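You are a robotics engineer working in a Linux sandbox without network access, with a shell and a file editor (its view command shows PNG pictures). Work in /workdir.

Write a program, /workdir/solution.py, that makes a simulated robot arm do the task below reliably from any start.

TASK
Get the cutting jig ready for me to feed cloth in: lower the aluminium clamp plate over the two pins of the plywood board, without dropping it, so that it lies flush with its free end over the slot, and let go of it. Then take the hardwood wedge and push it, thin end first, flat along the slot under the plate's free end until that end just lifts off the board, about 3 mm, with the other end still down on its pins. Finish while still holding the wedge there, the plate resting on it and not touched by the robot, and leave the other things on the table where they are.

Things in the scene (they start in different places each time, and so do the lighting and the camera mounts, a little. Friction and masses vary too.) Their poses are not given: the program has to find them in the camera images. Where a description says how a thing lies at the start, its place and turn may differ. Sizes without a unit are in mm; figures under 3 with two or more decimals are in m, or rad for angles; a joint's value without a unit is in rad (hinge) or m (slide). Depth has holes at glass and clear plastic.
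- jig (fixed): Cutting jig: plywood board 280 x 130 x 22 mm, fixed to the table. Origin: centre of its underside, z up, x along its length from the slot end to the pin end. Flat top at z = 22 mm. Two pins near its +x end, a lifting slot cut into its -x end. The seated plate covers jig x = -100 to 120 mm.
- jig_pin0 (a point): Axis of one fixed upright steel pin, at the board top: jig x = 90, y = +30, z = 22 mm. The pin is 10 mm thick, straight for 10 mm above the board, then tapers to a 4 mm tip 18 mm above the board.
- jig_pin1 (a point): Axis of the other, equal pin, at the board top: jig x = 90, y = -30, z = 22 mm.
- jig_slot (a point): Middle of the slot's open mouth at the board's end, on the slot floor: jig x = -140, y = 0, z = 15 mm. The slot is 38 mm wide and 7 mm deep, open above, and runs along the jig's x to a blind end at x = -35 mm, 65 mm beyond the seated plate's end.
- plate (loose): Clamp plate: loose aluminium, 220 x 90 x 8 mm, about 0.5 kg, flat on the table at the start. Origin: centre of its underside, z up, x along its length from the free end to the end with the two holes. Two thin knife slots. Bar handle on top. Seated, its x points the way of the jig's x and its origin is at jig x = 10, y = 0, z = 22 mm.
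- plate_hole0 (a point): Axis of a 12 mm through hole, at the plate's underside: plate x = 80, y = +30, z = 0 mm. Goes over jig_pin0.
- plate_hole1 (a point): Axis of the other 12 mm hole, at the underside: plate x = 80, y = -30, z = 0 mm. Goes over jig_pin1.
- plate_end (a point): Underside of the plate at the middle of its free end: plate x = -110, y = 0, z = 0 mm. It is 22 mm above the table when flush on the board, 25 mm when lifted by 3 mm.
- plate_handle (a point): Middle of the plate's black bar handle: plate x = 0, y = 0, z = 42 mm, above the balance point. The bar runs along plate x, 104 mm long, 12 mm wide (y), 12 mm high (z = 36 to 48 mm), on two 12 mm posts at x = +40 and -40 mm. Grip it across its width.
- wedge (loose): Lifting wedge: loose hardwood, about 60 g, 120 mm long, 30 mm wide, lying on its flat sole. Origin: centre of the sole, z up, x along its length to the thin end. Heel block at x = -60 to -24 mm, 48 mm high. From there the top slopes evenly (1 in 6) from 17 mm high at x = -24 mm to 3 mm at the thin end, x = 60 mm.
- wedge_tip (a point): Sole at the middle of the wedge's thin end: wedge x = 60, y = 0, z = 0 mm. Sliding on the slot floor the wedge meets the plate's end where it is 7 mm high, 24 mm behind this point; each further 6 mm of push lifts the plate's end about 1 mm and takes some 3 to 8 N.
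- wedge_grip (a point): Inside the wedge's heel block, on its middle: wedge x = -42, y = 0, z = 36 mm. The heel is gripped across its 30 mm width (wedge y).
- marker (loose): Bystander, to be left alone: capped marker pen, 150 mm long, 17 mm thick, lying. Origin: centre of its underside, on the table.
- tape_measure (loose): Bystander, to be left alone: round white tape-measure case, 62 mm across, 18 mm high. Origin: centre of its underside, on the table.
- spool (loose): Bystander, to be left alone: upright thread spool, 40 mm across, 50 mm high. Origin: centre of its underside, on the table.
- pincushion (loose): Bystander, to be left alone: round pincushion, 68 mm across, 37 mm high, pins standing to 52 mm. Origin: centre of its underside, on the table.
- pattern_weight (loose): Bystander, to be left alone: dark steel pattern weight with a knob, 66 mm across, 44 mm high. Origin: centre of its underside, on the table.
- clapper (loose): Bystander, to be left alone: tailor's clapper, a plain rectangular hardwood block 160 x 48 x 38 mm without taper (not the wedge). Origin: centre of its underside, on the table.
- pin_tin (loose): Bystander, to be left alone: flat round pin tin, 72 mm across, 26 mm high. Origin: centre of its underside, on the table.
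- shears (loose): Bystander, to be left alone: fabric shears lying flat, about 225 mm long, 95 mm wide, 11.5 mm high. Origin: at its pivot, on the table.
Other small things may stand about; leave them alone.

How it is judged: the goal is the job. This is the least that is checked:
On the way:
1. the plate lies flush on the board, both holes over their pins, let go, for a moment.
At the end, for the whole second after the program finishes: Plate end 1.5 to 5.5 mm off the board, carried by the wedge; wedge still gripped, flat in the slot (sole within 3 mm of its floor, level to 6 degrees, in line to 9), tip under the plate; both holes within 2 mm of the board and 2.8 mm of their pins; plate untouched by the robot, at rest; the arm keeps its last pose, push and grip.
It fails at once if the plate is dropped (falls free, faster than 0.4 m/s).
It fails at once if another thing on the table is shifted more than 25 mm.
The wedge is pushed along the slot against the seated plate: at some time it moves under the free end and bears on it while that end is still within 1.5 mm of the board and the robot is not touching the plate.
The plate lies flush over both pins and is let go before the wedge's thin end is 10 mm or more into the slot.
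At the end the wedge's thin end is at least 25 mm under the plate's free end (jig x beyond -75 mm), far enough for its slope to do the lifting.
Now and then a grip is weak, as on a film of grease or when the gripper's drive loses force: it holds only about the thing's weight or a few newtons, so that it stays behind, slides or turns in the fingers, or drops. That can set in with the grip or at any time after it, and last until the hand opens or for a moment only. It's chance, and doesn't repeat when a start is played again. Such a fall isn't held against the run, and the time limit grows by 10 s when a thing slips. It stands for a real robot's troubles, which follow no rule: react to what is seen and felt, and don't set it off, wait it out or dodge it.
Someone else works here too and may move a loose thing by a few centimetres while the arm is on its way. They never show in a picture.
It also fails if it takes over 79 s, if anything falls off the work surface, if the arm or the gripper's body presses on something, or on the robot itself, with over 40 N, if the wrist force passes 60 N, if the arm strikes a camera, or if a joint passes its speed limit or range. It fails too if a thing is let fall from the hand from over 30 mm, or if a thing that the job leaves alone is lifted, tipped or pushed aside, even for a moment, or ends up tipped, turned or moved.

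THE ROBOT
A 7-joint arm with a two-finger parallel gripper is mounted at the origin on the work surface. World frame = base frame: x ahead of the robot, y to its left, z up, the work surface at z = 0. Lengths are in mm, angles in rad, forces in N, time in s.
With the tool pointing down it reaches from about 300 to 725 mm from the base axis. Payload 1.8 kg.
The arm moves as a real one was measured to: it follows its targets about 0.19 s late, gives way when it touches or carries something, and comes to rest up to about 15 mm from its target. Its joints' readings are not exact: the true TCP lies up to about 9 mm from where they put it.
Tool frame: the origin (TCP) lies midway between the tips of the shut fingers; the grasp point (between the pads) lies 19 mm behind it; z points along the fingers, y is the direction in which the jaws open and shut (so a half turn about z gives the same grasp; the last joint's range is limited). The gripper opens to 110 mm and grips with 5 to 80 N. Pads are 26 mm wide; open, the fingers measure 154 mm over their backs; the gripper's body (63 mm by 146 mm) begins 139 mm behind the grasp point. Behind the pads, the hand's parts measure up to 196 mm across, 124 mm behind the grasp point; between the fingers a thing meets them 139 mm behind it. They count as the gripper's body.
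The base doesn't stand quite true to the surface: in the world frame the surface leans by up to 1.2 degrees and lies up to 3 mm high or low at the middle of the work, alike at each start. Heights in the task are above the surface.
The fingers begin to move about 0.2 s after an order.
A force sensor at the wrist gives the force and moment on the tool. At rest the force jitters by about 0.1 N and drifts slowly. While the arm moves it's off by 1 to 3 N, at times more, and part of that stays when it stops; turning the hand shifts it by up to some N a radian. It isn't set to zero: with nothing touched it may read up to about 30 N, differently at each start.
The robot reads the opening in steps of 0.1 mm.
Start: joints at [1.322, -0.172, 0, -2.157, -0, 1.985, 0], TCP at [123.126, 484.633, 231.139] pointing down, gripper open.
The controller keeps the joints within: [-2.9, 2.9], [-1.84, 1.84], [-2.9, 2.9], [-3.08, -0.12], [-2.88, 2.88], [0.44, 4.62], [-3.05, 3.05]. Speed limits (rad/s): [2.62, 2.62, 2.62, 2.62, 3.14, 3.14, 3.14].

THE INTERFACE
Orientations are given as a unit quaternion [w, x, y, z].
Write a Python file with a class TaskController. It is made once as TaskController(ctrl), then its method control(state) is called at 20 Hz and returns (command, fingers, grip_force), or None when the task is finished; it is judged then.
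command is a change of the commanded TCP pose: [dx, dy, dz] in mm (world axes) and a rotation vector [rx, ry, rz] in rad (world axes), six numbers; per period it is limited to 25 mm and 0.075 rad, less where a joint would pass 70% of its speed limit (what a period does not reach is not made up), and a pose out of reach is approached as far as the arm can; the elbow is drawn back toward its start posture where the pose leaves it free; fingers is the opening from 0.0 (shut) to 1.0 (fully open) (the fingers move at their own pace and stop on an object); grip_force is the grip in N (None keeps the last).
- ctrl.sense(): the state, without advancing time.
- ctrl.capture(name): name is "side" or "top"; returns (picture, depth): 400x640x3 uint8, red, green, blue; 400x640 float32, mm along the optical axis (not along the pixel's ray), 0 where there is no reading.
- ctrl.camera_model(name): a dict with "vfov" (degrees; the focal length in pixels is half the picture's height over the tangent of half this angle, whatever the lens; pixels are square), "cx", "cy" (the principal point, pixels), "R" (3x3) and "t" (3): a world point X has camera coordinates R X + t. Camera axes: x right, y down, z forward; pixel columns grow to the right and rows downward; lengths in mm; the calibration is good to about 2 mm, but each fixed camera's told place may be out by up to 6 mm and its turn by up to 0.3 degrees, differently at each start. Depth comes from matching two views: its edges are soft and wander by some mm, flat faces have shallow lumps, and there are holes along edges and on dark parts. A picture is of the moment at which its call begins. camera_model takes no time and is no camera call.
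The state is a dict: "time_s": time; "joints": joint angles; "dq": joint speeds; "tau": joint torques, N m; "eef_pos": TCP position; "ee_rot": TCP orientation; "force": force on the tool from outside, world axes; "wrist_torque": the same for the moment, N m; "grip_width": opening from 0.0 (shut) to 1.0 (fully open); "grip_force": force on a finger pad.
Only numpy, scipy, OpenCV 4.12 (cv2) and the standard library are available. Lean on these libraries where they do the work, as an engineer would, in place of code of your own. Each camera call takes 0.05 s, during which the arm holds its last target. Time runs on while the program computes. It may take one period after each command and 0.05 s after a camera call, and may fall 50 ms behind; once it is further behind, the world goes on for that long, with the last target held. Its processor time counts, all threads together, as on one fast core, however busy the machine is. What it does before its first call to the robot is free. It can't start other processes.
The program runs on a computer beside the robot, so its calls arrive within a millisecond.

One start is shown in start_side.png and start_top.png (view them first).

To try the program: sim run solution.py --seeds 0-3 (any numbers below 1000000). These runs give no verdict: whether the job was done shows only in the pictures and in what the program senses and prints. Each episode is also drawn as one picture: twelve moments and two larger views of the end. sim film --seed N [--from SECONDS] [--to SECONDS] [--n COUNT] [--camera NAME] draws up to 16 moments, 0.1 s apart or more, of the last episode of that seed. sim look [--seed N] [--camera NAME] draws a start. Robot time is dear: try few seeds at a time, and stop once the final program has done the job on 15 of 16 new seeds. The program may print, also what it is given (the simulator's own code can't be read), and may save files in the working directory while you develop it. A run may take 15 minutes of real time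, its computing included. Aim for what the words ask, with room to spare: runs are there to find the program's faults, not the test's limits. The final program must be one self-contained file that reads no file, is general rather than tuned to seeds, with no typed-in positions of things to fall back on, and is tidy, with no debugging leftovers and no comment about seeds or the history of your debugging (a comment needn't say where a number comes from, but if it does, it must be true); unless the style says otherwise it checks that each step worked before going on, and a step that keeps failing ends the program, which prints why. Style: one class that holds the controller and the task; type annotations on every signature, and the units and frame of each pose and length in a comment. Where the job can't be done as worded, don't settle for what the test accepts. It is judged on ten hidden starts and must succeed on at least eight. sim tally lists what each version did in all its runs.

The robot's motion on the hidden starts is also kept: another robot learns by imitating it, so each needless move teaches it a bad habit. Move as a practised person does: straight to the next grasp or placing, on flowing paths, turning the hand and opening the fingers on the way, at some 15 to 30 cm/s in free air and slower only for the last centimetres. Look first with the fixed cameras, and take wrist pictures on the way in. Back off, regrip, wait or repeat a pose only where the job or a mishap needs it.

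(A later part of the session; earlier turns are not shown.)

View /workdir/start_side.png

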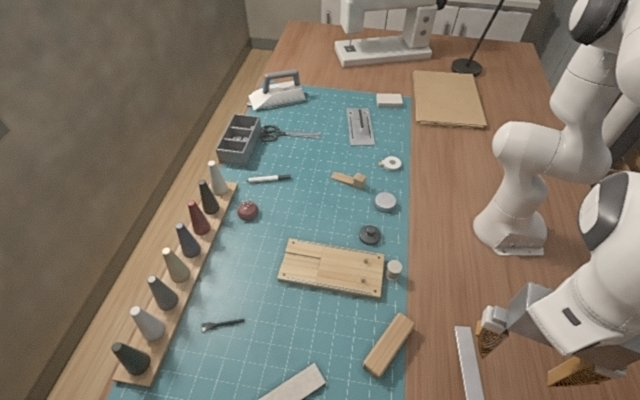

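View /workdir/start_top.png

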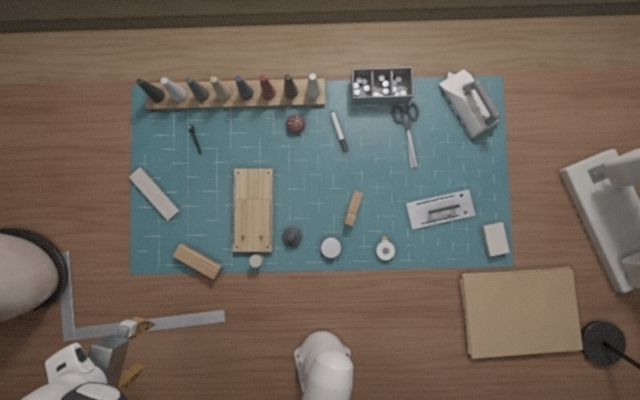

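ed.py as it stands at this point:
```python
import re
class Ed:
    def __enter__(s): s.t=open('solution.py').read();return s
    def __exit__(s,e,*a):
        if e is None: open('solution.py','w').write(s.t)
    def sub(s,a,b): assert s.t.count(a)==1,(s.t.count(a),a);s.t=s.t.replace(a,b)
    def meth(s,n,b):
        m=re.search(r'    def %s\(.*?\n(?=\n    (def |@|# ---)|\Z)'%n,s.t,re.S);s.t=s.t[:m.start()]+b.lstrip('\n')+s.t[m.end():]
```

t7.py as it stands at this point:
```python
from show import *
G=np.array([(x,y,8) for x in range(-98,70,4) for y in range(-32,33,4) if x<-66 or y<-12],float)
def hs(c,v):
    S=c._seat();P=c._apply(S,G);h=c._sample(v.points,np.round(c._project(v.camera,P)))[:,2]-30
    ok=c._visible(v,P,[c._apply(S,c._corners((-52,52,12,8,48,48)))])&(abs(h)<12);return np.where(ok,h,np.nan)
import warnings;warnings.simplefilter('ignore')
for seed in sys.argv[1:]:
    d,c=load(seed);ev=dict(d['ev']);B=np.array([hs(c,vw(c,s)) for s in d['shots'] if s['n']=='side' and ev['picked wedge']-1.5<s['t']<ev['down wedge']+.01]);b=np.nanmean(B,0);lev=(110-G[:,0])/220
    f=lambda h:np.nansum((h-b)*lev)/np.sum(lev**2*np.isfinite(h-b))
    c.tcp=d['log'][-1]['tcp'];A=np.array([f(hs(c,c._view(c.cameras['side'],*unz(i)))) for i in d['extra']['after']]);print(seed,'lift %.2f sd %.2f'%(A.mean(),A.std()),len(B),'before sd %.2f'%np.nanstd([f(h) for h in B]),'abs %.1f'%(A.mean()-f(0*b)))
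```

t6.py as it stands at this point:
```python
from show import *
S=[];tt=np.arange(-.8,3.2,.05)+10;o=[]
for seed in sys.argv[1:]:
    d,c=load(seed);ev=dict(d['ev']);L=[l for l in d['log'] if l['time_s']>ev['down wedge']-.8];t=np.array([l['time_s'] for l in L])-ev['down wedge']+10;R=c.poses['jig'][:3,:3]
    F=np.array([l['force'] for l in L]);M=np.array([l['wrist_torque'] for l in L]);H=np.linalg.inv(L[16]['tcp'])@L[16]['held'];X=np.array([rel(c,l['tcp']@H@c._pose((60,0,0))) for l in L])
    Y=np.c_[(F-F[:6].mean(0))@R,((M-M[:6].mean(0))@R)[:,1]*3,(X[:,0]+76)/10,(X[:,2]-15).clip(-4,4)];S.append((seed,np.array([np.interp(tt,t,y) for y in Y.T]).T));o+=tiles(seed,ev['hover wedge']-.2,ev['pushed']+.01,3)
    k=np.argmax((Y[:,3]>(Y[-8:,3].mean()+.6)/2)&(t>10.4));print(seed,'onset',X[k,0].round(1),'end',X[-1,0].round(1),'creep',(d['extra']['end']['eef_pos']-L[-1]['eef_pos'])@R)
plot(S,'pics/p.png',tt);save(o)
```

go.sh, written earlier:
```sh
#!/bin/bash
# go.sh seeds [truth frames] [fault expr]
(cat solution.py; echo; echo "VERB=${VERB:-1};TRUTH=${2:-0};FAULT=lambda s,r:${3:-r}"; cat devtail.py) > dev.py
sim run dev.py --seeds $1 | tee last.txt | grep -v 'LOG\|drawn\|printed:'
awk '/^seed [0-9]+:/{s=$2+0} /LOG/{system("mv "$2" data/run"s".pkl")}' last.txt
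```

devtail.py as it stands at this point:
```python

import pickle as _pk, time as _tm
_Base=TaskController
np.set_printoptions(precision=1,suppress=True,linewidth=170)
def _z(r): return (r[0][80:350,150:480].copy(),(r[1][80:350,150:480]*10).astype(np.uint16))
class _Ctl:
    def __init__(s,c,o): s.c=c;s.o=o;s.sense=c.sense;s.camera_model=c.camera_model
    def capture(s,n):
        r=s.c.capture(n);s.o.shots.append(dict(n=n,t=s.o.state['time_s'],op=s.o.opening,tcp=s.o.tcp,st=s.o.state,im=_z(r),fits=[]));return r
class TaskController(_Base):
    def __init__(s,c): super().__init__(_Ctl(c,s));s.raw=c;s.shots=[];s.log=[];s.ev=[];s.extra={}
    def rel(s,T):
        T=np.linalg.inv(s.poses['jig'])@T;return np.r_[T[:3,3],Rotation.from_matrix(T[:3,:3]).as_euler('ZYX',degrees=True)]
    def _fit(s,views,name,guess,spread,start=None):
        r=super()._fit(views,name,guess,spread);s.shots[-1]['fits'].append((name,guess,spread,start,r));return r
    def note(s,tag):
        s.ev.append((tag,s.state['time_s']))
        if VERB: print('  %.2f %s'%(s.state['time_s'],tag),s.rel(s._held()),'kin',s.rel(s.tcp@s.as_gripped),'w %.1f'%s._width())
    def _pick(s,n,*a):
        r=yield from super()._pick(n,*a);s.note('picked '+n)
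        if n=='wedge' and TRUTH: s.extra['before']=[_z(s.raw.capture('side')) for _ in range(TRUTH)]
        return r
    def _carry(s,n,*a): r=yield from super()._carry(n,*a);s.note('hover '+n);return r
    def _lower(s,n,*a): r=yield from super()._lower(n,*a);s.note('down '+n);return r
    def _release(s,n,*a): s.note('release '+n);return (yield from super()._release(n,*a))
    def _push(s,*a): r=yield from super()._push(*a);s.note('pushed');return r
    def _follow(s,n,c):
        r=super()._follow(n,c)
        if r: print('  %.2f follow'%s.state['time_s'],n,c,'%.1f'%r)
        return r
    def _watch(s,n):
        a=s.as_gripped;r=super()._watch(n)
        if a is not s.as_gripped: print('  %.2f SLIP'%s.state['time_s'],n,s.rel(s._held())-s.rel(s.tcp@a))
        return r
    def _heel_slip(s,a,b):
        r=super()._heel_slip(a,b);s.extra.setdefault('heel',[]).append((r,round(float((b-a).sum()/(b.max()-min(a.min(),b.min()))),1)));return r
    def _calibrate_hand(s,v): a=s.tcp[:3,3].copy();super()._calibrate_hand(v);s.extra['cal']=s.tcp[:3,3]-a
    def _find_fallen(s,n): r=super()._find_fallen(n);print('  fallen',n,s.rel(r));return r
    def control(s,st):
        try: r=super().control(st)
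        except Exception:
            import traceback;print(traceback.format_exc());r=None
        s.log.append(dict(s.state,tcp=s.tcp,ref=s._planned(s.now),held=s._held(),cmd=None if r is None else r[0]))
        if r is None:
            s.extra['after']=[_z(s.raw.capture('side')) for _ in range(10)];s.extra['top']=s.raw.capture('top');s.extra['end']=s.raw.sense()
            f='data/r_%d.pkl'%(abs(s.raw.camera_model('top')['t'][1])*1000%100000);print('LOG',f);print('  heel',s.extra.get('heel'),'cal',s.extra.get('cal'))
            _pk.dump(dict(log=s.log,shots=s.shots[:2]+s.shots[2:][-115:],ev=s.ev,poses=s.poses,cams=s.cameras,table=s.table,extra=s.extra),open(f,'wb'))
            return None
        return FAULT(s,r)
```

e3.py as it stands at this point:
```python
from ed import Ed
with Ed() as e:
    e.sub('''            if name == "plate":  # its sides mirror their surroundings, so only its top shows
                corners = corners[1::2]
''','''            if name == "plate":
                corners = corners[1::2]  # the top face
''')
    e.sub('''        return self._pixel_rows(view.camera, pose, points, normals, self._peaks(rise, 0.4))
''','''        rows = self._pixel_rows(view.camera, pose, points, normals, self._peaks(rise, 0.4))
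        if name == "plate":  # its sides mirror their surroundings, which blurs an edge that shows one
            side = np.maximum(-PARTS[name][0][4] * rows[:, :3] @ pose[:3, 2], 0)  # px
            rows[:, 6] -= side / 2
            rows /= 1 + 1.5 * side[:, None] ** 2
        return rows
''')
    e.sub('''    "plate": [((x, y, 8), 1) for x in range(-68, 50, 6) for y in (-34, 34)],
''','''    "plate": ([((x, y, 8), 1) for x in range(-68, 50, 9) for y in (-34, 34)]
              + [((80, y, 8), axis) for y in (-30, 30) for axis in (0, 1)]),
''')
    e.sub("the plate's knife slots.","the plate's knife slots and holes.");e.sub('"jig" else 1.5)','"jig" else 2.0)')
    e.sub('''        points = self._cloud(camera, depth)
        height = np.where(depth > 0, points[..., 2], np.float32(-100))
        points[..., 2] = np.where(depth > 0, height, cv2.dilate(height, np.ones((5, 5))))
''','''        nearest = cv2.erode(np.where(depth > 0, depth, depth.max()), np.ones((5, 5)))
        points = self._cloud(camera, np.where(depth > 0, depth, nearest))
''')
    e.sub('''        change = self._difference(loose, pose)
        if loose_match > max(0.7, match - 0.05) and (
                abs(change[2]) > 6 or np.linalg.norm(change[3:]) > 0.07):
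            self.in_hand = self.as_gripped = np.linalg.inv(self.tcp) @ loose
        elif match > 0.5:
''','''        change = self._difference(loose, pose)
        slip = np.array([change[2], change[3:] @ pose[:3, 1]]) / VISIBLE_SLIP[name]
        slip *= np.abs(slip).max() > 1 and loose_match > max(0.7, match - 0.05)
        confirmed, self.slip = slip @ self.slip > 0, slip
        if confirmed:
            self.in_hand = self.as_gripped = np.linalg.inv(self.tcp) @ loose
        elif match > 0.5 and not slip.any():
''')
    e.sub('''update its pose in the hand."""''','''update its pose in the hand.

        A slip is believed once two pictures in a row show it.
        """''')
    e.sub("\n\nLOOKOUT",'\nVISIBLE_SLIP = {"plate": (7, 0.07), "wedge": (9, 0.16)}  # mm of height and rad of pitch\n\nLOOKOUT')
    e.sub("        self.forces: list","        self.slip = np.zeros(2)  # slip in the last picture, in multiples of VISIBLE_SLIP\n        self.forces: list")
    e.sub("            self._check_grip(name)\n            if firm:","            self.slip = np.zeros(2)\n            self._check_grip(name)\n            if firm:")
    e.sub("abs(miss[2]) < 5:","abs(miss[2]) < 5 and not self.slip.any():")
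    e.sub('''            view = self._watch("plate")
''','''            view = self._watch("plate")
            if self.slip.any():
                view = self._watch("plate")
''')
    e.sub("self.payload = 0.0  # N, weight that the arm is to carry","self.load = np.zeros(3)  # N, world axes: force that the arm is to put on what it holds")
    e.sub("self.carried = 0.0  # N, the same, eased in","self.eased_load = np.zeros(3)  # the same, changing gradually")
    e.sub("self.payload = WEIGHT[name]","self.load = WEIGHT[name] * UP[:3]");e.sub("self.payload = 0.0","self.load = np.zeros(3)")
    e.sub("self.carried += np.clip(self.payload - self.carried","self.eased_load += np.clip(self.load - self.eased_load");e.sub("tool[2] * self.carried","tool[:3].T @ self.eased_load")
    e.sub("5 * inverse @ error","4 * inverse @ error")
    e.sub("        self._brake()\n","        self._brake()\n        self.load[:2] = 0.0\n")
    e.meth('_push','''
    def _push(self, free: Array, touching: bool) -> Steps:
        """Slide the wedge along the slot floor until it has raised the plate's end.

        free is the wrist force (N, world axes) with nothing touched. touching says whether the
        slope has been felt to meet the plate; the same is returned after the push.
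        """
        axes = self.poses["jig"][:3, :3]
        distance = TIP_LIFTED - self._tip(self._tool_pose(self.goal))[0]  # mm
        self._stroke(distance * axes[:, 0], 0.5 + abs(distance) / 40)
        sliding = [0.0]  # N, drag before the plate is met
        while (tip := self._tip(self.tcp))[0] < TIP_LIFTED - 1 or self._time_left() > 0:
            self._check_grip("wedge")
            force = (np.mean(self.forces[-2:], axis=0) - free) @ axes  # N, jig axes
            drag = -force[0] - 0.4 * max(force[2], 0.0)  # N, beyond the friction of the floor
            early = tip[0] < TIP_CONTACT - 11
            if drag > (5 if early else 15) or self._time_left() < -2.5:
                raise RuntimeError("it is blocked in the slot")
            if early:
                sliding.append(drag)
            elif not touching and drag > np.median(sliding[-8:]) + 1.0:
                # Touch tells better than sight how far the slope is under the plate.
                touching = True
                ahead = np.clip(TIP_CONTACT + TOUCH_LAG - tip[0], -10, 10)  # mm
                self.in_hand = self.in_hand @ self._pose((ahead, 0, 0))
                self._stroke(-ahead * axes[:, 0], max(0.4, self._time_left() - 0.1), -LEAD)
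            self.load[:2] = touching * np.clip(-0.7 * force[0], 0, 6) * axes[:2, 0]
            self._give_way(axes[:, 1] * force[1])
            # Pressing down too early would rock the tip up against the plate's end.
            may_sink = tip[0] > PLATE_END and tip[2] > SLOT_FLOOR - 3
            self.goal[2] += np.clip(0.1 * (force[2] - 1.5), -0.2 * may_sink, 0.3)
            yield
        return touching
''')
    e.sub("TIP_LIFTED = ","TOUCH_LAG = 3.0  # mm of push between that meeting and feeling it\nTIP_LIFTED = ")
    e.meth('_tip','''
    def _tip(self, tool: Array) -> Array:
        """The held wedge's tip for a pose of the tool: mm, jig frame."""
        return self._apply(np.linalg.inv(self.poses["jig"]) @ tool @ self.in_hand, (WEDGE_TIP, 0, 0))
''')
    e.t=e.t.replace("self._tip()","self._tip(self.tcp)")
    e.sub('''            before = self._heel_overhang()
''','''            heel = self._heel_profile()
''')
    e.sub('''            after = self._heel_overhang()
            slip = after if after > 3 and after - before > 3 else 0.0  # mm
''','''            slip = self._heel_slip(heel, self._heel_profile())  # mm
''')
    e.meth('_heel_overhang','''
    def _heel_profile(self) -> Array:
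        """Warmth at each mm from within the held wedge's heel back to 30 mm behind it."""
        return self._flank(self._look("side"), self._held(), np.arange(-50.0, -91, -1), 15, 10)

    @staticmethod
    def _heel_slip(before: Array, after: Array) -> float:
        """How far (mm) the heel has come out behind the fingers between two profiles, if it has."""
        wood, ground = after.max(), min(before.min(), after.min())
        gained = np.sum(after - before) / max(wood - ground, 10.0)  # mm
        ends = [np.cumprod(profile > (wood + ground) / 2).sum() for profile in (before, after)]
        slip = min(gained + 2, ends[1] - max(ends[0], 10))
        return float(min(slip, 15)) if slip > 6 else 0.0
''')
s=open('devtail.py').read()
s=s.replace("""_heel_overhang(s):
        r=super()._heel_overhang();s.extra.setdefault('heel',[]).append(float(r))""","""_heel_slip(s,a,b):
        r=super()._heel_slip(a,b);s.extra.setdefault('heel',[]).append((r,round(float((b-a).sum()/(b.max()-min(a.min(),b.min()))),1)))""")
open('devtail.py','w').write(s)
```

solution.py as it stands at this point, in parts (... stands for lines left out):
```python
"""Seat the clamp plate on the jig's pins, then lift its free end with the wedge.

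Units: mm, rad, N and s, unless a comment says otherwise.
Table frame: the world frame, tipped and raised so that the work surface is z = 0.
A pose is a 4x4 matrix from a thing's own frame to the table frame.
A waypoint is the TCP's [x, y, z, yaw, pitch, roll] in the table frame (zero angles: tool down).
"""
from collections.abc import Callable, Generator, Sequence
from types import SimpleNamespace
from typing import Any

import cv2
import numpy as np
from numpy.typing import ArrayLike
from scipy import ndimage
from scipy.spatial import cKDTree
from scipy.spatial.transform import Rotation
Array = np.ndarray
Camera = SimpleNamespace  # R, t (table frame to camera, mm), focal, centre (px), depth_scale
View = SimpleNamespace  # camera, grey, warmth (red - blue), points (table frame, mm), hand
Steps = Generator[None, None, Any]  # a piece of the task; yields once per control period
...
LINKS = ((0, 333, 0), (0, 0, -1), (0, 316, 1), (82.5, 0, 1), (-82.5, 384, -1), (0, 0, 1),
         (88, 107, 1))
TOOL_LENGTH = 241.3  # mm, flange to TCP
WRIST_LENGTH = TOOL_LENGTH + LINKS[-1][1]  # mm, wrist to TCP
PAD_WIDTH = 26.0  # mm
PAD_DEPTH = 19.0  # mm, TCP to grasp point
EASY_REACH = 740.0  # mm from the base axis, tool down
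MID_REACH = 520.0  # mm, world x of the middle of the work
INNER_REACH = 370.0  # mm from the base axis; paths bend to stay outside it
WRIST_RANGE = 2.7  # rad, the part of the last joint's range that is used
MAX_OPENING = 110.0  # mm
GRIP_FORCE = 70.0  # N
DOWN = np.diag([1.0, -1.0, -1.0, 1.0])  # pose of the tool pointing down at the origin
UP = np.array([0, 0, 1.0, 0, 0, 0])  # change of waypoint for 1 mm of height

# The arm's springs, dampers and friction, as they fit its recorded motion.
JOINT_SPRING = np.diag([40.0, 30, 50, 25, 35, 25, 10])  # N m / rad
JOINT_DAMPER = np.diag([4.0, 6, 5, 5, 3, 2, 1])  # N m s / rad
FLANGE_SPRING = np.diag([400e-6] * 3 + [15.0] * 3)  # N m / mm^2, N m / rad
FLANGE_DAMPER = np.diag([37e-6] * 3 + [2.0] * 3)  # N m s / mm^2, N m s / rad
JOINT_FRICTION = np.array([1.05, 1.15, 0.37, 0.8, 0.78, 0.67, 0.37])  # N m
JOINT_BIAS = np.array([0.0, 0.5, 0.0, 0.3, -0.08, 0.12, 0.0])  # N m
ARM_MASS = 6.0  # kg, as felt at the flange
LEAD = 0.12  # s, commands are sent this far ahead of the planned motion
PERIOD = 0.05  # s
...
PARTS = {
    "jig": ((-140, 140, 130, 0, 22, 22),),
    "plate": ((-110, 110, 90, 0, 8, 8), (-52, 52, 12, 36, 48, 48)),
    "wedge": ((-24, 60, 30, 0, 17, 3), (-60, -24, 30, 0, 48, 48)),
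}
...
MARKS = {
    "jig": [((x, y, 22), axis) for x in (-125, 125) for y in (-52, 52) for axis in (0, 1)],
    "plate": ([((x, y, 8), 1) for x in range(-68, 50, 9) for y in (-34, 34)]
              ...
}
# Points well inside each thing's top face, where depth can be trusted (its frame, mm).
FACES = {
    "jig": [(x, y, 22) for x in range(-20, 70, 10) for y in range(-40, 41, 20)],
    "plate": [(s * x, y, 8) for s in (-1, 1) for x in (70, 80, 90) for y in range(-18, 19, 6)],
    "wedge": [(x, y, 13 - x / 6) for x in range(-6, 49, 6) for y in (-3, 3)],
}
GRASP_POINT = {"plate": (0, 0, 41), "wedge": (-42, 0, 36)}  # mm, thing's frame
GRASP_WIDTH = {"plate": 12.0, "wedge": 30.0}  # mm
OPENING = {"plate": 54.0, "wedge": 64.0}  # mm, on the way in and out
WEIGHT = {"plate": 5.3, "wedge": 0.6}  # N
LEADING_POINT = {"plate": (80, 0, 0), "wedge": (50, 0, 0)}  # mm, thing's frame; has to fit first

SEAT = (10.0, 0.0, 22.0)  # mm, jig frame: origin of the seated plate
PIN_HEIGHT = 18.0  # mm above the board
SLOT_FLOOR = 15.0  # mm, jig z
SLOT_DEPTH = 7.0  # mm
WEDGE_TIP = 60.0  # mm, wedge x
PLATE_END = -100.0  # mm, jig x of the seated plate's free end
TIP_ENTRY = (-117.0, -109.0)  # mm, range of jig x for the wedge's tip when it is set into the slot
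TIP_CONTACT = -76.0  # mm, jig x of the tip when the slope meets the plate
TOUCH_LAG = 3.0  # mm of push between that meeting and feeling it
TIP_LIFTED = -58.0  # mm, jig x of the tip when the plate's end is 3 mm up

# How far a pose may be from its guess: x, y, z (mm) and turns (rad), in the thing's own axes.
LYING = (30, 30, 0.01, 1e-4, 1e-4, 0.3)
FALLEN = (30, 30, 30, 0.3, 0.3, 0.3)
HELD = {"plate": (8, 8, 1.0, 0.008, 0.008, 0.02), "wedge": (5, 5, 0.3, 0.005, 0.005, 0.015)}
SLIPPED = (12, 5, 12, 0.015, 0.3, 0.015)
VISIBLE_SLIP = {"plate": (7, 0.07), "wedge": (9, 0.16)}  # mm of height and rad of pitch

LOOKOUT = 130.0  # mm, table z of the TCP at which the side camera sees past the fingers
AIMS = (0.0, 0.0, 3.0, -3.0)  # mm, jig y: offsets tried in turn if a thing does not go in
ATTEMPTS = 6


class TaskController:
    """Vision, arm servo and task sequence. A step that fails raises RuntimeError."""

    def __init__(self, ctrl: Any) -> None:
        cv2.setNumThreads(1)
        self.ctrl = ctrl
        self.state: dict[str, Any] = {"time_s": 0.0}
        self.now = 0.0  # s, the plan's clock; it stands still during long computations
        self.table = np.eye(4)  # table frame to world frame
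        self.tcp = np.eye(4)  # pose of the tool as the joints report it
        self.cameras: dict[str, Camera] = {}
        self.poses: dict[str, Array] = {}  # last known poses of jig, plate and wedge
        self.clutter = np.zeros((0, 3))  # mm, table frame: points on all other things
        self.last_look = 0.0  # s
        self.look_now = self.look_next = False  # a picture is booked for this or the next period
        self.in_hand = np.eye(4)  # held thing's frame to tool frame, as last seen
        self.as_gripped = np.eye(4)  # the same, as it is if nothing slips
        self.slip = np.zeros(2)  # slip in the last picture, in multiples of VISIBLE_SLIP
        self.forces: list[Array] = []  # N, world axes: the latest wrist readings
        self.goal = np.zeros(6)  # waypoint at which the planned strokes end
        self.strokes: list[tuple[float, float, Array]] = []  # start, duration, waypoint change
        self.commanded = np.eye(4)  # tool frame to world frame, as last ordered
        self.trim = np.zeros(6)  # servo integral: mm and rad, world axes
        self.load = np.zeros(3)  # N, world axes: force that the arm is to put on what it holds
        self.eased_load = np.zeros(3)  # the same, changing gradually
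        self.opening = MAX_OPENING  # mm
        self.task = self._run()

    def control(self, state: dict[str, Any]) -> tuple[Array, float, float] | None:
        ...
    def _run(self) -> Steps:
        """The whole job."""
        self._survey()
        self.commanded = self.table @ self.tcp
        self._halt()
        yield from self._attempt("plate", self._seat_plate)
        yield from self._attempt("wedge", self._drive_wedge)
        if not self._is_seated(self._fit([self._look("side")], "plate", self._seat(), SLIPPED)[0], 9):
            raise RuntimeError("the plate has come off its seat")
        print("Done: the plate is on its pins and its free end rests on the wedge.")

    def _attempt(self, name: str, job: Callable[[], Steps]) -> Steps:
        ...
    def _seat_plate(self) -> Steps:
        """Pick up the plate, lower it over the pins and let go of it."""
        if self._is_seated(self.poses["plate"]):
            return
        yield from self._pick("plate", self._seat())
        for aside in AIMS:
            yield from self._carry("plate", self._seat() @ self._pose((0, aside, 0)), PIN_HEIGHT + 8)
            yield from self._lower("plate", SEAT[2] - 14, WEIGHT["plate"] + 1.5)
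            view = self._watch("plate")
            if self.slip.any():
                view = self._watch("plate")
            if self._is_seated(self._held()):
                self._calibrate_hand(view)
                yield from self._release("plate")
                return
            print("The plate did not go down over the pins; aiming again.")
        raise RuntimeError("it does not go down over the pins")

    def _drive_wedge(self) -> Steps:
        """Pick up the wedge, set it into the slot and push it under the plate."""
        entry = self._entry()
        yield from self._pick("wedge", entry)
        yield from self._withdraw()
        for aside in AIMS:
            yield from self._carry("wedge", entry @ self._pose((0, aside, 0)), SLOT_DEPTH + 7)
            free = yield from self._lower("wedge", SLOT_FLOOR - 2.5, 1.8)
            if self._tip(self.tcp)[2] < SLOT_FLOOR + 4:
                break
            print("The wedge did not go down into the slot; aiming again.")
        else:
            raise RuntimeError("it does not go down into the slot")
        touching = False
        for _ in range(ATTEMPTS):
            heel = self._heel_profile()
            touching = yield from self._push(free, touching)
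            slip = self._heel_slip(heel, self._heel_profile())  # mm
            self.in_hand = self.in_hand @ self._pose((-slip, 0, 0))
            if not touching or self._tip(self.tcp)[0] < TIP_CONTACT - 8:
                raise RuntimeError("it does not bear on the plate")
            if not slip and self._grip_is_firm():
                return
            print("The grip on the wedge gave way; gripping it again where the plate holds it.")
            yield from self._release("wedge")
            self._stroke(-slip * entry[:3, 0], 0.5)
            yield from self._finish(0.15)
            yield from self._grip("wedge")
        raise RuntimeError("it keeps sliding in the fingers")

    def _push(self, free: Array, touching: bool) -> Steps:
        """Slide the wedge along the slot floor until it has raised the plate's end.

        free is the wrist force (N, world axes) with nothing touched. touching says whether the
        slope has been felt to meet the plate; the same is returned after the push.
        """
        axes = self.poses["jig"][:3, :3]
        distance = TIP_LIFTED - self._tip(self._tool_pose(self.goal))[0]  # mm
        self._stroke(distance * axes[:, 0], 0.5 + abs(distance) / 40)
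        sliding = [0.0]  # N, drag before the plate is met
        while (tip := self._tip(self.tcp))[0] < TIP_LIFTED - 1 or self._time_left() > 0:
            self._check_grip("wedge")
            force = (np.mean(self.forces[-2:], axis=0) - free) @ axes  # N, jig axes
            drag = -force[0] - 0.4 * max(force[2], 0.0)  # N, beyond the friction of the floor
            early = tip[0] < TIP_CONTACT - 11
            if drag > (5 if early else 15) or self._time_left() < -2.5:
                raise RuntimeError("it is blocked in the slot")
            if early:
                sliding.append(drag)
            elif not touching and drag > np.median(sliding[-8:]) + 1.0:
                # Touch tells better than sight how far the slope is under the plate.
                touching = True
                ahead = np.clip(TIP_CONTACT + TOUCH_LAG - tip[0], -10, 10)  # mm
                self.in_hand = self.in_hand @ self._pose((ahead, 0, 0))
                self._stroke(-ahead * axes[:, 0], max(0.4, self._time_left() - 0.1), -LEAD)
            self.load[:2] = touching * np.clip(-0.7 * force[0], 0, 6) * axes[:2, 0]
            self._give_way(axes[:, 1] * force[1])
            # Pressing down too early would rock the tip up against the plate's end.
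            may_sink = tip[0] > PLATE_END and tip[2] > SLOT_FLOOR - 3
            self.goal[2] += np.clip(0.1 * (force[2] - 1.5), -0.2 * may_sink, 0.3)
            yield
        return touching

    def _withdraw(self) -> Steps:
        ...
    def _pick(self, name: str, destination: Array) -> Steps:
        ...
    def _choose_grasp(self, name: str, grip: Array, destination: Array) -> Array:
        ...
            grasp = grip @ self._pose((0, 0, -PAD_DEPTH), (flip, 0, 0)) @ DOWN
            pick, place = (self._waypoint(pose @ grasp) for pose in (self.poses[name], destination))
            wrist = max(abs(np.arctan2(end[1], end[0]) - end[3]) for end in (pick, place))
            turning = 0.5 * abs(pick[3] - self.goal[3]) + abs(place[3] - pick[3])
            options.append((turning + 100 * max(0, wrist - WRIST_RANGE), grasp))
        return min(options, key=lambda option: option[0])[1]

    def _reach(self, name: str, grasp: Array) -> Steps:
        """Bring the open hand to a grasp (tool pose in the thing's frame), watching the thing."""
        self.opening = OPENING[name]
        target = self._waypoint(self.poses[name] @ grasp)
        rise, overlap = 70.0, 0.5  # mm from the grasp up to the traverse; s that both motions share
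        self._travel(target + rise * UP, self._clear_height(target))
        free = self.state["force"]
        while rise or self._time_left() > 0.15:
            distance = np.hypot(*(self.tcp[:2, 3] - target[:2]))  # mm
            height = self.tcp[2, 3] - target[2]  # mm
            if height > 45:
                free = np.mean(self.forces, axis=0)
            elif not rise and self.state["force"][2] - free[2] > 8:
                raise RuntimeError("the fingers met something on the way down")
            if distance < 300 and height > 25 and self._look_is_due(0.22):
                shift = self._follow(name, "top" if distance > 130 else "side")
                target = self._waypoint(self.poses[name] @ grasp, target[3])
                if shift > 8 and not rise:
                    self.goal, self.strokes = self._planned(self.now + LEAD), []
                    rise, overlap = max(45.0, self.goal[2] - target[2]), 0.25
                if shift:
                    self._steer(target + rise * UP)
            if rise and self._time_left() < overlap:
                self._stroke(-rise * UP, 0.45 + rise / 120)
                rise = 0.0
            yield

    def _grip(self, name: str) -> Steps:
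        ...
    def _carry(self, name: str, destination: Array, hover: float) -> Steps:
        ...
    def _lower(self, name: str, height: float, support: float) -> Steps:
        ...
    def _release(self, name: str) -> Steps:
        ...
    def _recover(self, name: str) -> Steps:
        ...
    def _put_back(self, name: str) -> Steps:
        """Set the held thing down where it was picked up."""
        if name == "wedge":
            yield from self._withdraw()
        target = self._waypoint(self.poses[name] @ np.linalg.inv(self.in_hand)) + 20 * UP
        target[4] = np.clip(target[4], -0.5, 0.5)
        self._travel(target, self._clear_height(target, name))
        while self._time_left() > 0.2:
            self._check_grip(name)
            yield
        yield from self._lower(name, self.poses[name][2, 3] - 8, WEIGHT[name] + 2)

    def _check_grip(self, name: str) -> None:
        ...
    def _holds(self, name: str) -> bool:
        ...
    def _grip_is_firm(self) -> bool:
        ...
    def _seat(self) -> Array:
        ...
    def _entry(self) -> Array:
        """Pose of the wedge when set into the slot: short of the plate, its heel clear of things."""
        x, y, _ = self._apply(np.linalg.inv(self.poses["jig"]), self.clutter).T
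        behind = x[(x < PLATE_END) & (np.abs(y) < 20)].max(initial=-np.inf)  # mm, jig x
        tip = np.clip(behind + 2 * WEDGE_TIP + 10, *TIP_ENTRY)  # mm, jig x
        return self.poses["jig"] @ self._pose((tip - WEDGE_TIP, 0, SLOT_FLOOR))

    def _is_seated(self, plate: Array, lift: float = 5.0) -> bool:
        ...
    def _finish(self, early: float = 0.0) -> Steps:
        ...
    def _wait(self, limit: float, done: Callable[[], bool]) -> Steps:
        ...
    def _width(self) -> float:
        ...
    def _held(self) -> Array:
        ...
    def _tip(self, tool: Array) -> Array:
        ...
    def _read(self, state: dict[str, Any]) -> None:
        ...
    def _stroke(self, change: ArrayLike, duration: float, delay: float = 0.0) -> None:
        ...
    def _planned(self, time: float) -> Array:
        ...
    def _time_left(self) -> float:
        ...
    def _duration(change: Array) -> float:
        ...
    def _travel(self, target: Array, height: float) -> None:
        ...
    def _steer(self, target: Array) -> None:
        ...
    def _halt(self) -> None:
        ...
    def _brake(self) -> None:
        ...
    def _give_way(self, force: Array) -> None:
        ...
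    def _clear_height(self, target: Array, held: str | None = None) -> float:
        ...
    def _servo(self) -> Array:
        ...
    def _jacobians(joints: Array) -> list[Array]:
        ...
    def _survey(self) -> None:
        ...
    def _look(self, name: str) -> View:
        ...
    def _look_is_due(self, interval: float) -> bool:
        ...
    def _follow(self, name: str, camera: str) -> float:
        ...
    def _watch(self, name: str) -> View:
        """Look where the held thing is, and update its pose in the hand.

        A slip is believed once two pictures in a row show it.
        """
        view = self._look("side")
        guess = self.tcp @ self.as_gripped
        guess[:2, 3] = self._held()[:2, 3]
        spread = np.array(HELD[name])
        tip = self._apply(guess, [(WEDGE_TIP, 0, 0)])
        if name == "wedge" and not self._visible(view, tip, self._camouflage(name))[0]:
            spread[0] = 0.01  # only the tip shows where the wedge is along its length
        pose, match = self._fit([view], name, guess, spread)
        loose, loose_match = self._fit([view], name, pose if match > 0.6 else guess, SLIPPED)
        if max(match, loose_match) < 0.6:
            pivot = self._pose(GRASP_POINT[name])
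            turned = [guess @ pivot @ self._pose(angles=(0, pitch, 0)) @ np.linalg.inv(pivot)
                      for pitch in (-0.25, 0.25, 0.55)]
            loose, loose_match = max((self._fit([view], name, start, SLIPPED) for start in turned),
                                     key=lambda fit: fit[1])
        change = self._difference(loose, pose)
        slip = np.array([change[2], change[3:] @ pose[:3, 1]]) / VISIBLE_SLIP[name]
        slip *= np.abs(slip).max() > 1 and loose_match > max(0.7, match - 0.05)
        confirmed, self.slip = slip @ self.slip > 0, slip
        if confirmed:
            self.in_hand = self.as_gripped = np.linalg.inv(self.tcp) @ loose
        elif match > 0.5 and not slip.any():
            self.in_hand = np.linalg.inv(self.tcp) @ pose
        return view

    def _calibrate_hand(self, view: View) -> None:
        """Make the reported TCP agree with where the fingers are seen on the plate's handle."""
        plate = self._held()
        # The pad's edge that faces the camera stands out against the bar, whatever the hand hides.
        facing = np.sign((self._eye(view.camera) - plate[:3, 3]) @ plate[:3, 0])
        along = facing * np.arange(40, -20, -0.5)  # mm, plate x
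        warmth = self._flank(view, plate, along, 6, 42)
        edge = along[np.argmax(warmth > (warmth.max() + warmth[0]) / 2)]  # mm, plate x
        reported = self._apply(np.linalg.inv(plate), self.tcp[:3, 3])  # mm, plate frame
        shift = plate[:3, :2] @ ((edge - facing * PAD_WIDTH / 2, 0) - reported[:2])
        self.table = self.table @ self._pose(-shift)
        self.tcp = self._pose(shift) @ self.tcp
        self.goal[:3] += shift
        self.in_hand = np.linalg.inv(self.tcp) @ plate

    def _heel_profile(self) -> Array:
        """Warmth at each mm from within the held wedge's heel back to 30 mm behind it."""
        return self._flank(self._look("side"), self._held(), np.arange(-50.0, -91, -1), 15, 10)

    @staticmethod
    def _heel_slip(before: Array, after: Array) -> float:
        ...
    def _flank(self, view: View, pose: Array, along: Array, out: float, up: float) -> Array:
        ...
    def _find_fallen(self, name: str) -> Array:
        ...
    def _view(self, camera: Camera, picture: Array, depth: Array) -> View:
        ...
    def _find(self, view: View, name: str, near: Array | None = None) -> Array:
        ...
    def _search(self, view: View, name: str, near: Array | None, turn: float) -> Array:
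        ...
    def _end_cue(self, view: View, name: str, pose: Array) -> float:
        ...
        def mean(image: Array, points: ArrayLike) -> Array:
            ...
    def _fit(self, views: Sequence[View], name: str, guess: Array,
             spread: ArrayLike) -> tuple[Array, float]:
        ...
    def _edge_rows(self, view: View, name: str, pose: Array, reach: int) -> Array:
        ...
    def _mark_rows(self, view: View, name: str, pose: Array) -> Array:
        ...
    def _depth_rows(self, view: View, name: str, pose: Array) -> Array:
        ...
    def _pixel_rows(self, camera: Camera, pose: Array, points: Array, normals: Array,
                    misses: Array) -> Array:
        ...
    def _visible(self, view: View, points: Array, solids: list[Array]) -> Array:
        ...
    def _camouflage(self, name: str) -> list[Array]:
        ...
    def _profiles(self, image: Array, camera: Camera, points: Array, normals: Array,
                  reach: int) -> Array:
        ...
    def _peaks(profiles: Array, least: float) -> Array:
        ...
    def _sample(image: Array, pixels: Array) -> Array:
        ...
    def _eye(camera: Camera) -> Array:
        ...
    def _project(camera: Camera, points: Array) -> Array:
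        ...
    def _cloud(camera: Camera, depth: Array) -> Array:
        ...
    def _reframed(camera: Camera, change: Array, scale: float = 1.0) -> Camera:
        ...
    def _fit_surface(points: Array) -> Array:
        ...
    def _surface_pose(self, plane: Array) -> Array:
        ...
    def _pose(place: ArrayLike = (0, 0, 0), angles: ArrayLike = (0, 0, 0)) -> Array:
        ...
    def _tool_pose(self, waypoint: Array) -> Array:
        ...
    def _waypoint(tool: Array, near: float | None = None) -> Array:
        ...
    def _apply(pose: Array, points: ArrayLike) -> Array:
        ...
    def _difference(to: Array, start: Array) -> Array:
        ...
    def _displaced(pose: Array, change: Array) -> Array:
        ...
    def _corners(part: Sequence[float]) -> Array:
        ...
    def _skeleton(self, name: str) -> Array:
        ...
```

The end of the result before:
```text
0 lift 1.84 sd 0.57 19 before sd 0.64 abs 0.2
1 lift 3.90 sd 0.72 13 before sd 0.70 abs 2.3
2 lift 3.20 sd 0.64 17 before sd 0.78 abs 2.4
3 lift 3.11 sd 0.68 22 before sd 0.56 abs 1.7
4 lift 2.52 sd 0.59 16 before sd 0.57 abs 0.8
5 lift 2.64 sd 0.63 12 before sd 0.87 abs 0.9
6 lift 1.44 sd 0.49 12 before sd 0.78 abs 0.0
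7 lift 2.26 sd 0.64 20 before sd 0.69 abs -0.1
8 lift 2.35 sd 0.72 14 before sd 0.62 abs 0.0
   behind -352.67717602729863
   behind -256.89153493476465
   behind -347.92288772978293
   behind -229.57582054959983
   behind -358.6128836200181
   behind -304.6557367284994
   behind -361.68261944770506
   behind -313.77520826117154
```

```bash
cd /workdir; cat > e5.py <<'E'
from ed import Ed
with Ed() as e:
    a=e.t.index("        touching = False\n        for _");b=e.t.index("    def _push(")
    e.t=e.t[:a]+'''        if not (yield from self._push(free, False)):
            raise RuntimeError("it was not felt to meet the plate")
        for _ in range(ATTEMPTS):
            lift = self._measure_lift()  # mm
            if LIFT_RANGE[0] < lift < LIFT_RANGE[1] and self._grip_is_firm():
                print(f"The plate's end is {lift:.1f} mm off the board.")
                return
            short = np.clip((LIFT - lift) * WEDGE_RUN, -12, 15)  # mm of push that are missing
            self.in_hand = self.in_hand @ self._pose((-short, 0, 0))
            if lift < LIFT_RANGE[1]:
                print("The grip on the wedge gave way; gripping it again where the plate holds it.")
                yield from self._release("wedge")
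                self._stroke(-0.7 * short * entry[:3, 0], 0.5)
                yield from self._finish(0.15)
                yield from self._grip("wedge")
            yield from self._push(free, True)
        raise RuntimeError("the plate's end does not come to its height")

'''+e.t[b:]
    a=e.t.index("    def _heel_profile(");b=e.t.index("    def _find_fallen(")
    e.t=e.t[:a]+'''    def _plate_heights(self, view: View) -> Array:
        """Table z (mm) seen at the LIFT_POINTS of the seated plate, masked where they are hidden."""
        seat = self._seat()
        points = self._apply(seat, LIFT_POINTS)
        heights = self._sample(view.points, np.round(self._project(view.camera, points)))[:, 2]
        shown = self._visible(view, points, [self._apply(seat, self._corners(PARTS["plate"][1]))])
        return np.ma.array(heights, mask=~shown | (np.abs(heights - points[:, 2]) > 14))

    def _measure_lift(self) -> float:
        """Rise (mm) of the plate's end since it lay flush; takes more pictures while in doubt."""
        flush = np.ma.stack(self.flush_heights).mean(axis=0)
        share = (110 - LIFT_POINTS[:, 0]) / 220  # of the end's rise, as the plate pivots
        lifts: list[float] = []
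        while not lifts or (len(lifts) < 8 and abs(np.mean(lifts) - LIFT) > 0.8 + 0.1 * len(lifts)):
            view = self._look("side")
            rise = self._plate_heights(view) - flush
            lifts.append(float(np.ma.average(rise / share, weights=share ** 2)))
        if not self._is_seated(self._fit([view], "plate", self._seat(), SLIPPED)[0], np.inf):
            raise RuntimeError("the plate has come off its pins")
        return float(np.mean(lifts))

'''+e.t[b:]
    e.sub('''        if not self._is_seated(self._fit([self._look("side")], "plate", self._seat(), SLIPPED)[0], 9):
            raise RuntimeError("the plate has come off its seat")
''','')
    e.sub('''        facing = np.sign((self._eye(view.camera) - plate[:3, 3]) @ plate[:3, 0])
''','''        facing, side = np.sign((self._eye(view.camera) - plate[:3, 3]) @ plate[:3, :2])
''')
    e.sub('''        warmth = self._flank(view, plate, along, 6, 42)
''','''        bar = self._apply(plate, [(x, 6 * side, 42) for x in along])  # mm, table frame
        warmth = self._sample(view.warmth, self._project(view.camera, bar))
''')
    e.sub('''        guess = self.tcp @ self.as_gripped
''','''        if name == "wedge":
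            self.flush_heights.append(self._plate_heights(view))
        guess = self.tcp @ self.as_gripped
''')
    e.sub("        self.last_look = 0.0","        self.flush_heights: list[Array] = []  # mm, table z: the plate as seen before it is lifted\n        self.last_look = 0.0")
    e.sub("GRASP_POINT = {","# Points of the plate's top, clear of the handle, at which its lift is measured (its frame, mm).\nLIFT_POINTS = np.array([(x, y, 8) for x in range(-98, 40, 5) for y in range(-35, 36, 5)\n                        if x < -66 or abs(y) > 12])\nGRASP_POINT = {")
    e.sub("TOUCH_LAG = 3.0","TOUCH_LAG = 1.0")
    e.sub("TIP_LIFTED = -58.0  # mm, jig x of the tip when the plate's end is 3 mm up","WEDGE_RUN = 6.0  # mm of push per mm of lift\nLIFT = 3.0  # mm, wanted gap under the plate's end\nLIFT_RANGE = (1.4, 5.3)  # mm, measured gaps that need no correction\nTIP_LIFTED = TIP_CONTACT + WEDGE_RUN * LIFT  # mm, jig x of the tip at the end")
    e.sub("(-117.0, -109.0)","(-119.0, -111.0)");e.sub("np.abs(y) < 20","np.abs(y) < 18")
    e.sub("distance = TIP_LIFTED - self","distance = TIP_LIFTED + 1.5 - self")
    e.sub('''                # Touch tells better than sight how far the slope is under the plate.
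''','''                # A late touch means that the wedge is further back than it was seen to be;
                # an early one may as well come from a slight tilt, so it counts for half.
''')
    e.sub('''                ahead = np.clip(TIP_CONTACT + TOUCH_LAG - tip[0], -10, 10)  # mm
''','''                ahead = TIP_CONTACT + TOUCH_LAG - tip[0]  # mm
                ahead = max(min(ahead, ahead / 2), -10)
''')
    e.sub("GRIP_FORCE = 70.0","GRIP_FORCE = 55.0")
    e.sub("AIMS = (0.0, 0.0, 3.0, -3.0)  # mm, jig y: offsets tried in turn if a thing does not go in",'# Offsets (mm, jig axes) that are tried in turn if a thing does not go in.\nAIMS = {"plate": ((0, 0, 0), (0, 0, 0), (0, 3, 0), (0, -3, 0)),\n        "wedge": ((0, 0, 0), (-6, 2.5, 0), (-6, -2.5, 0))}')
    e.sub('''AIMS:
            yield from self._carry("plate", self._seat() @ self._pose((0, aside, 0))''','''AIMS["plate"]:
            yield from self._carry("plate", self._seat() @ self._pose(aside)''')
    e.sub('''AIMS:
            yield from self._carry("wedge", entry @ self._pose((0, aside, 0)), SLOT_DEPTH + 7)''','''AIMS["wedge"]:
            yield from self._carry("wedge", entry @ self._pose(aside), SLOT_DEPTH + 11)''')
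    a=e.t.index("    def _pick(");b=e.t.index("    def _reach(")
    e.t=e.t[:a]+'''    def _pick(self, name: str, *later: str) -> Steps:
        """Grip a thing in the way that makes the least work of it and of the things to come."""
        def effort(plan: Sequence[tuple[Array, Array, Array]]) -> float:
            """Travel time (s), plus a charge for turning and for nearing the last joint's limit."""
            stops = np.array([self.goal] + [stop for option in plan for stop in option[1:]])
            wrist = np.abs(np.arctan2(stops[:, 1], stops[:, 0]) - stops[:, 3])  # rad
            return (sum(self._duration(leg) + 0.3 * abs(leg[3]) for leg in np.diff(stops, axis=0))
                    + 100 * np.maximum(wrist - WRIST_RANGE, 0).sum())

        best = min(itertools.product(*map(self._grasps, (name, *later))), key=effort)
        yield from self._reach(name, best[0][0])
        yield from self._grip(name)

    def _grasps(self, name: str) -> list[tuple[Array, Array, Array]]:
        """Both ways to grip a thing: tool pose in its frame, and waypoints to pick and place it."""
        start, destination = self.poses[name], self._seat() if name == "plate" else self._entry()
        # Leaning the hand toward the thing's +x brings a far destination within reach.
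        excess = np.hypot(*self._apply(destination, GRASP_POINT[name])[:2]) - EASY_REACH  # mm
        lean = np.arcsin(np.clip(excess / WRIST_LENGTH, 0, 0.3) + np.clip(start[2, 0], 0, 0.2))
        grasps = [self._pose(GRASP_POINT[name], (0, lean, 0))
                  @ self._pose((0, 0, -PAD_DEPTH), (flip, 0, 0)) @ DOWN for flip in (0, np.pi)]
        return [(grasp, self._waypoint(start @ grasp), self._waypoint(destination @ grasp))
                for grasp in grasps]

'''+e.t[b:]
    e.sub('self._pick("plate", self._seat())','self._pick("plate", "wedge")');e.sub('self._pick("wedge", entry)','self._pick("wedge")')
    e.sub("from collections.abc","import itertools\nfrom collections.abc")
s=open('devtail.py').read()
s=s.replace("        if n=='wedge' and TRUTH: s.extra['before']=[_z(s.raw.capture('side')) for _ in range(TRUTH)]\n","").replace("'  heel',s.extra.get('heel'),'cal'","'  cal'").replace("        if VERB: print(","        if VERB>1 or VERB and tag.split()[0] in('down','pushed'): print(")
open('devtail.py','w').write(s)
E
python3 e5.py; ./go.sh 9-16; python3 t7.py $(seq 9 16); python3 t6.py $(seq 9 16)
```

```text
seed 9: ran (15.24 s, 0.49 s of it while the program computed)
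  peaks (forces smoothed over 0.04 s; joint_speed as a share of its limit): {'wrist_N': 15.93, 'joint_speed': 0.5}
    The plate, attempt 1 (6.9 s): it is not between the fingers
      fallen plate [-396.8  337.4   51.1  -83.4   10.8   -6.1]
    The plate, attempt 2 (10.5 s): it is not between the fingers
    The plate, attempt 3 (11.7 s): it is not to be seen
    The plate, attempt 4 (12.2 s): it is not to be seen
    The plate, attempt 5 (12.8 s): it is not to be seen
    The plate, attempt 6 (13.3 s): it is not to be seen
    Stopped: the plate is not in place after 6 attempts
      cal None
seed 10: ran (22.97 s, 0.57 s of it while the program computed)
  peaks (forces smoothed over 0.04 s; joint_speed as a share of its limit): {'wrist_N': 9.21, 'joint_speed': 0.49}
      9.84 down plate [10.5  0.4 20.7  0.  -0.   0.1] kin [ 1.   0.9 20.5 -0.7  0.3 -0.1] w 9.3
      18.79 down wedge [-179.1    0.1   18.7   -0.1   -0.     0. ] kin [-182.4    5.    18.7   -0.1   -0.    -0. ] w 27.3
      20.99 pushed [-115.3    0.5   19.2   -0.2   -0.1    0. ] kin [-117.     5.4   19.2   -0.1   -0.1    0. ] w 27.3
    The plate's end is 2.8 mm off the board.
    Done: the plate is on its pins and its free end rests on the wedge.
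      cal [-6.3  2.1 -0.1]
seed 11: ran (25.07 s, 0.47 s of it while the program computed)
  peaks (forces smoothed over 0.04 s; joint_speed as a share of its limit): {'wrist_N': 9.34, 'joint_speed': 0.36}
      10.18 down plate [ 9.9 -0.3 22.3 -0.  -0.  -0. ] kin [ 7.3  3.4 22.4 -0.7  0.1  0. ] w 9.3
      20.93 down wedge [-179.3   -0.1   13.6    0.1   -0.     0. ] kin [-179.9    3.4   13.6   -0.2    0.    -0. ] w 27.7
      23.12 pushed [-117.     0.4   14.9    0.1    0.1    0. ] kin [-122.5    3.9   15.    -0.1    0.1    0. ] w 27.7
    The plate's end is 3.6 mm off the board.
    Done: the plate is on its pins and its free end rests on the wedge.
      cal [-5.8  1.6 -0. ]
seed 12: ran (2.18 s, 0.23 s of it while the program computed)
  peaks (forces smoothed over 0.04 s; joint_speed as a share of its limit): {'wrist_N': 0.06, 'joint_speed': 0.0}
    Stopped: the plate is not to be seen
      cal None
seed 13: ran (25.4 s, 0.6 s of it while the program computed)
  peaks (forces smoothed over 0.04 s; joint_speed as a share of its limit): {'wrist_N': 7.7, 'joint_speed': 0.4}; upsets: ['plate was moved 32 mm at 3.7 s']
      4.07 follow plate side 33.5
      10.52 down plate [10.3 -1.6 26.3  0.  -0.   0.1] kin [ 6.8  6.5 27.5 -0.7  0.1 -0.3] w 6.9
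      21.22 down wedge [-179.5   -0.7   15.1    0.2    0.    -0.2] kin [-173.1   -4.8   15.     0.1    0.    -0.2] w 27.3
      23.42 pushed [-118.4    0.8   17.     0.5    0.3    0.2] kin [-116.6   -3.3   16.9    0.5    0.3    0.2] w 27.3
    The plate's end is 3.4 mm off the board.
    Done: the plate is on its pins and its free end rests on the wedge.
      cal [-6.1  8.3 -0. ]
seed 14: ran (20.88 s, 0.48 s of it while the program computed)
  peaks (forces smoothed over 0.04 s; joint_speed as a share of its limit): {'wrist_N': 7.27, 'joint_speed': 0.51}
      9.48 down plate [ 9.4 -0.4 23.   0.   0.1 -0. ] kin [-0.6  2.9 23.3 -0.7  0.2 -0.1] w 9.3
      16.78 down wedge [-179.3    0.4   15.8   -0.1    0.     0. ] kin [-179.6    3.9   15.8   -0.2    0.     0.1] w 27.7
      18.98 pushed [-117.3    0.7   16.3   -0.     0.2    0. ] kin [-119.8    4.2   16.4   -0.1    0.2    0.1] w 27.7
    The plate's end is 3.3 mm off the board.
    Done: the plate is on its pins and its free end rests on the wedge.
      cal [-2.9  2.9  0. ]
seed 15: ran (2.4 s, 0.45 s of it while the program computed)
  peaks (forces smoothed over 0.04 s; joint_speed as a share of its limit): {'wrist_N': 0.06, 'joint_speed': 0.0}
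    Stopped: the plate is not to be seen
      cal None
seed 16: ran (22.76 s, 0.46 s of it while the program computed)
  peaks (forces smoothed over 0.04 s; joint_speed as a share of its limit): {'wrist_N': 11.17, 'joint_speed': 0.61}; upsets: ['plate was moved 20 mm at 3.2 s']
      3.36 follow plate top 21.8
      9.41 down plate [ 9.2 -0.4 22.6 -0.   0.1 -0. ] kin [ 3.6 -1.  23.3  0.1  0.3 -0.2] w 9.3
      16.21 down wedge [-179.1    0.4   19.4   -0.     0.     0.1] kin [-179.2    3.5   19.4    0.2    0.     0.1] w 27.1
    The wedge did not go down into the slot; aiming again.
      17.26 down wedge [-185.2    3.    25.5    0.1    0.     0.1] kin [-185.3    5.7   25.6    0.2    0.     0.1] w 27.1
    The wedge did not go down into the slot; aiming again.
      18.41 down wedge [-185.1   -2.3   18.6   -0.1    0.     0.1] kin [-185.2    0.3   18.6    0.1    0.     0.1] w 27.1
      20.76 pushed [-116.1   -1.8   19.2   -0.1   -0.     0. ] kin [-118.1    0.8   19.2    0.1   -0.     0. ] w 27.1
    The plate's end is 3.8 mm off the board.
    Done: the plate is on its pins and its free end rests on the wedge.
      cal [-6. -3. -0.]
8 run
Traceback (most recent call last):
  File "/workdir/t7.py", line 8, in <module>
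    d,c=load(seed);ev=dict(d['ev']);B=np.array([hs(c,vw(c,s)) for s in d['shots'] if s['n']=='side' and ev['picked wedge']-1.5<s['t']<ev['down wedge']+.01]);b=np.nanmean(B,0);lev=(110-G[:,0])/220
                                                                                                        ~~^^^^^^^^^^^^^^^^
KeyError: 'picked wedge'
Traceback (most recent call last):
  File "/workdir/t6.py", line 4, in <module>
    d,c=load(seed);ev=dict(d['ev']);L=[l for l in d['log'] if l['time_s']>ev['down wedge']-.8];t=np.array([l['time_s'] for l in L])-ev['down wedge']+10;R=c.poses['jig'][:3,:3]
                                                                          ~~^^^^^^^^^^^^^^
KeyError: 'down wedge'
```

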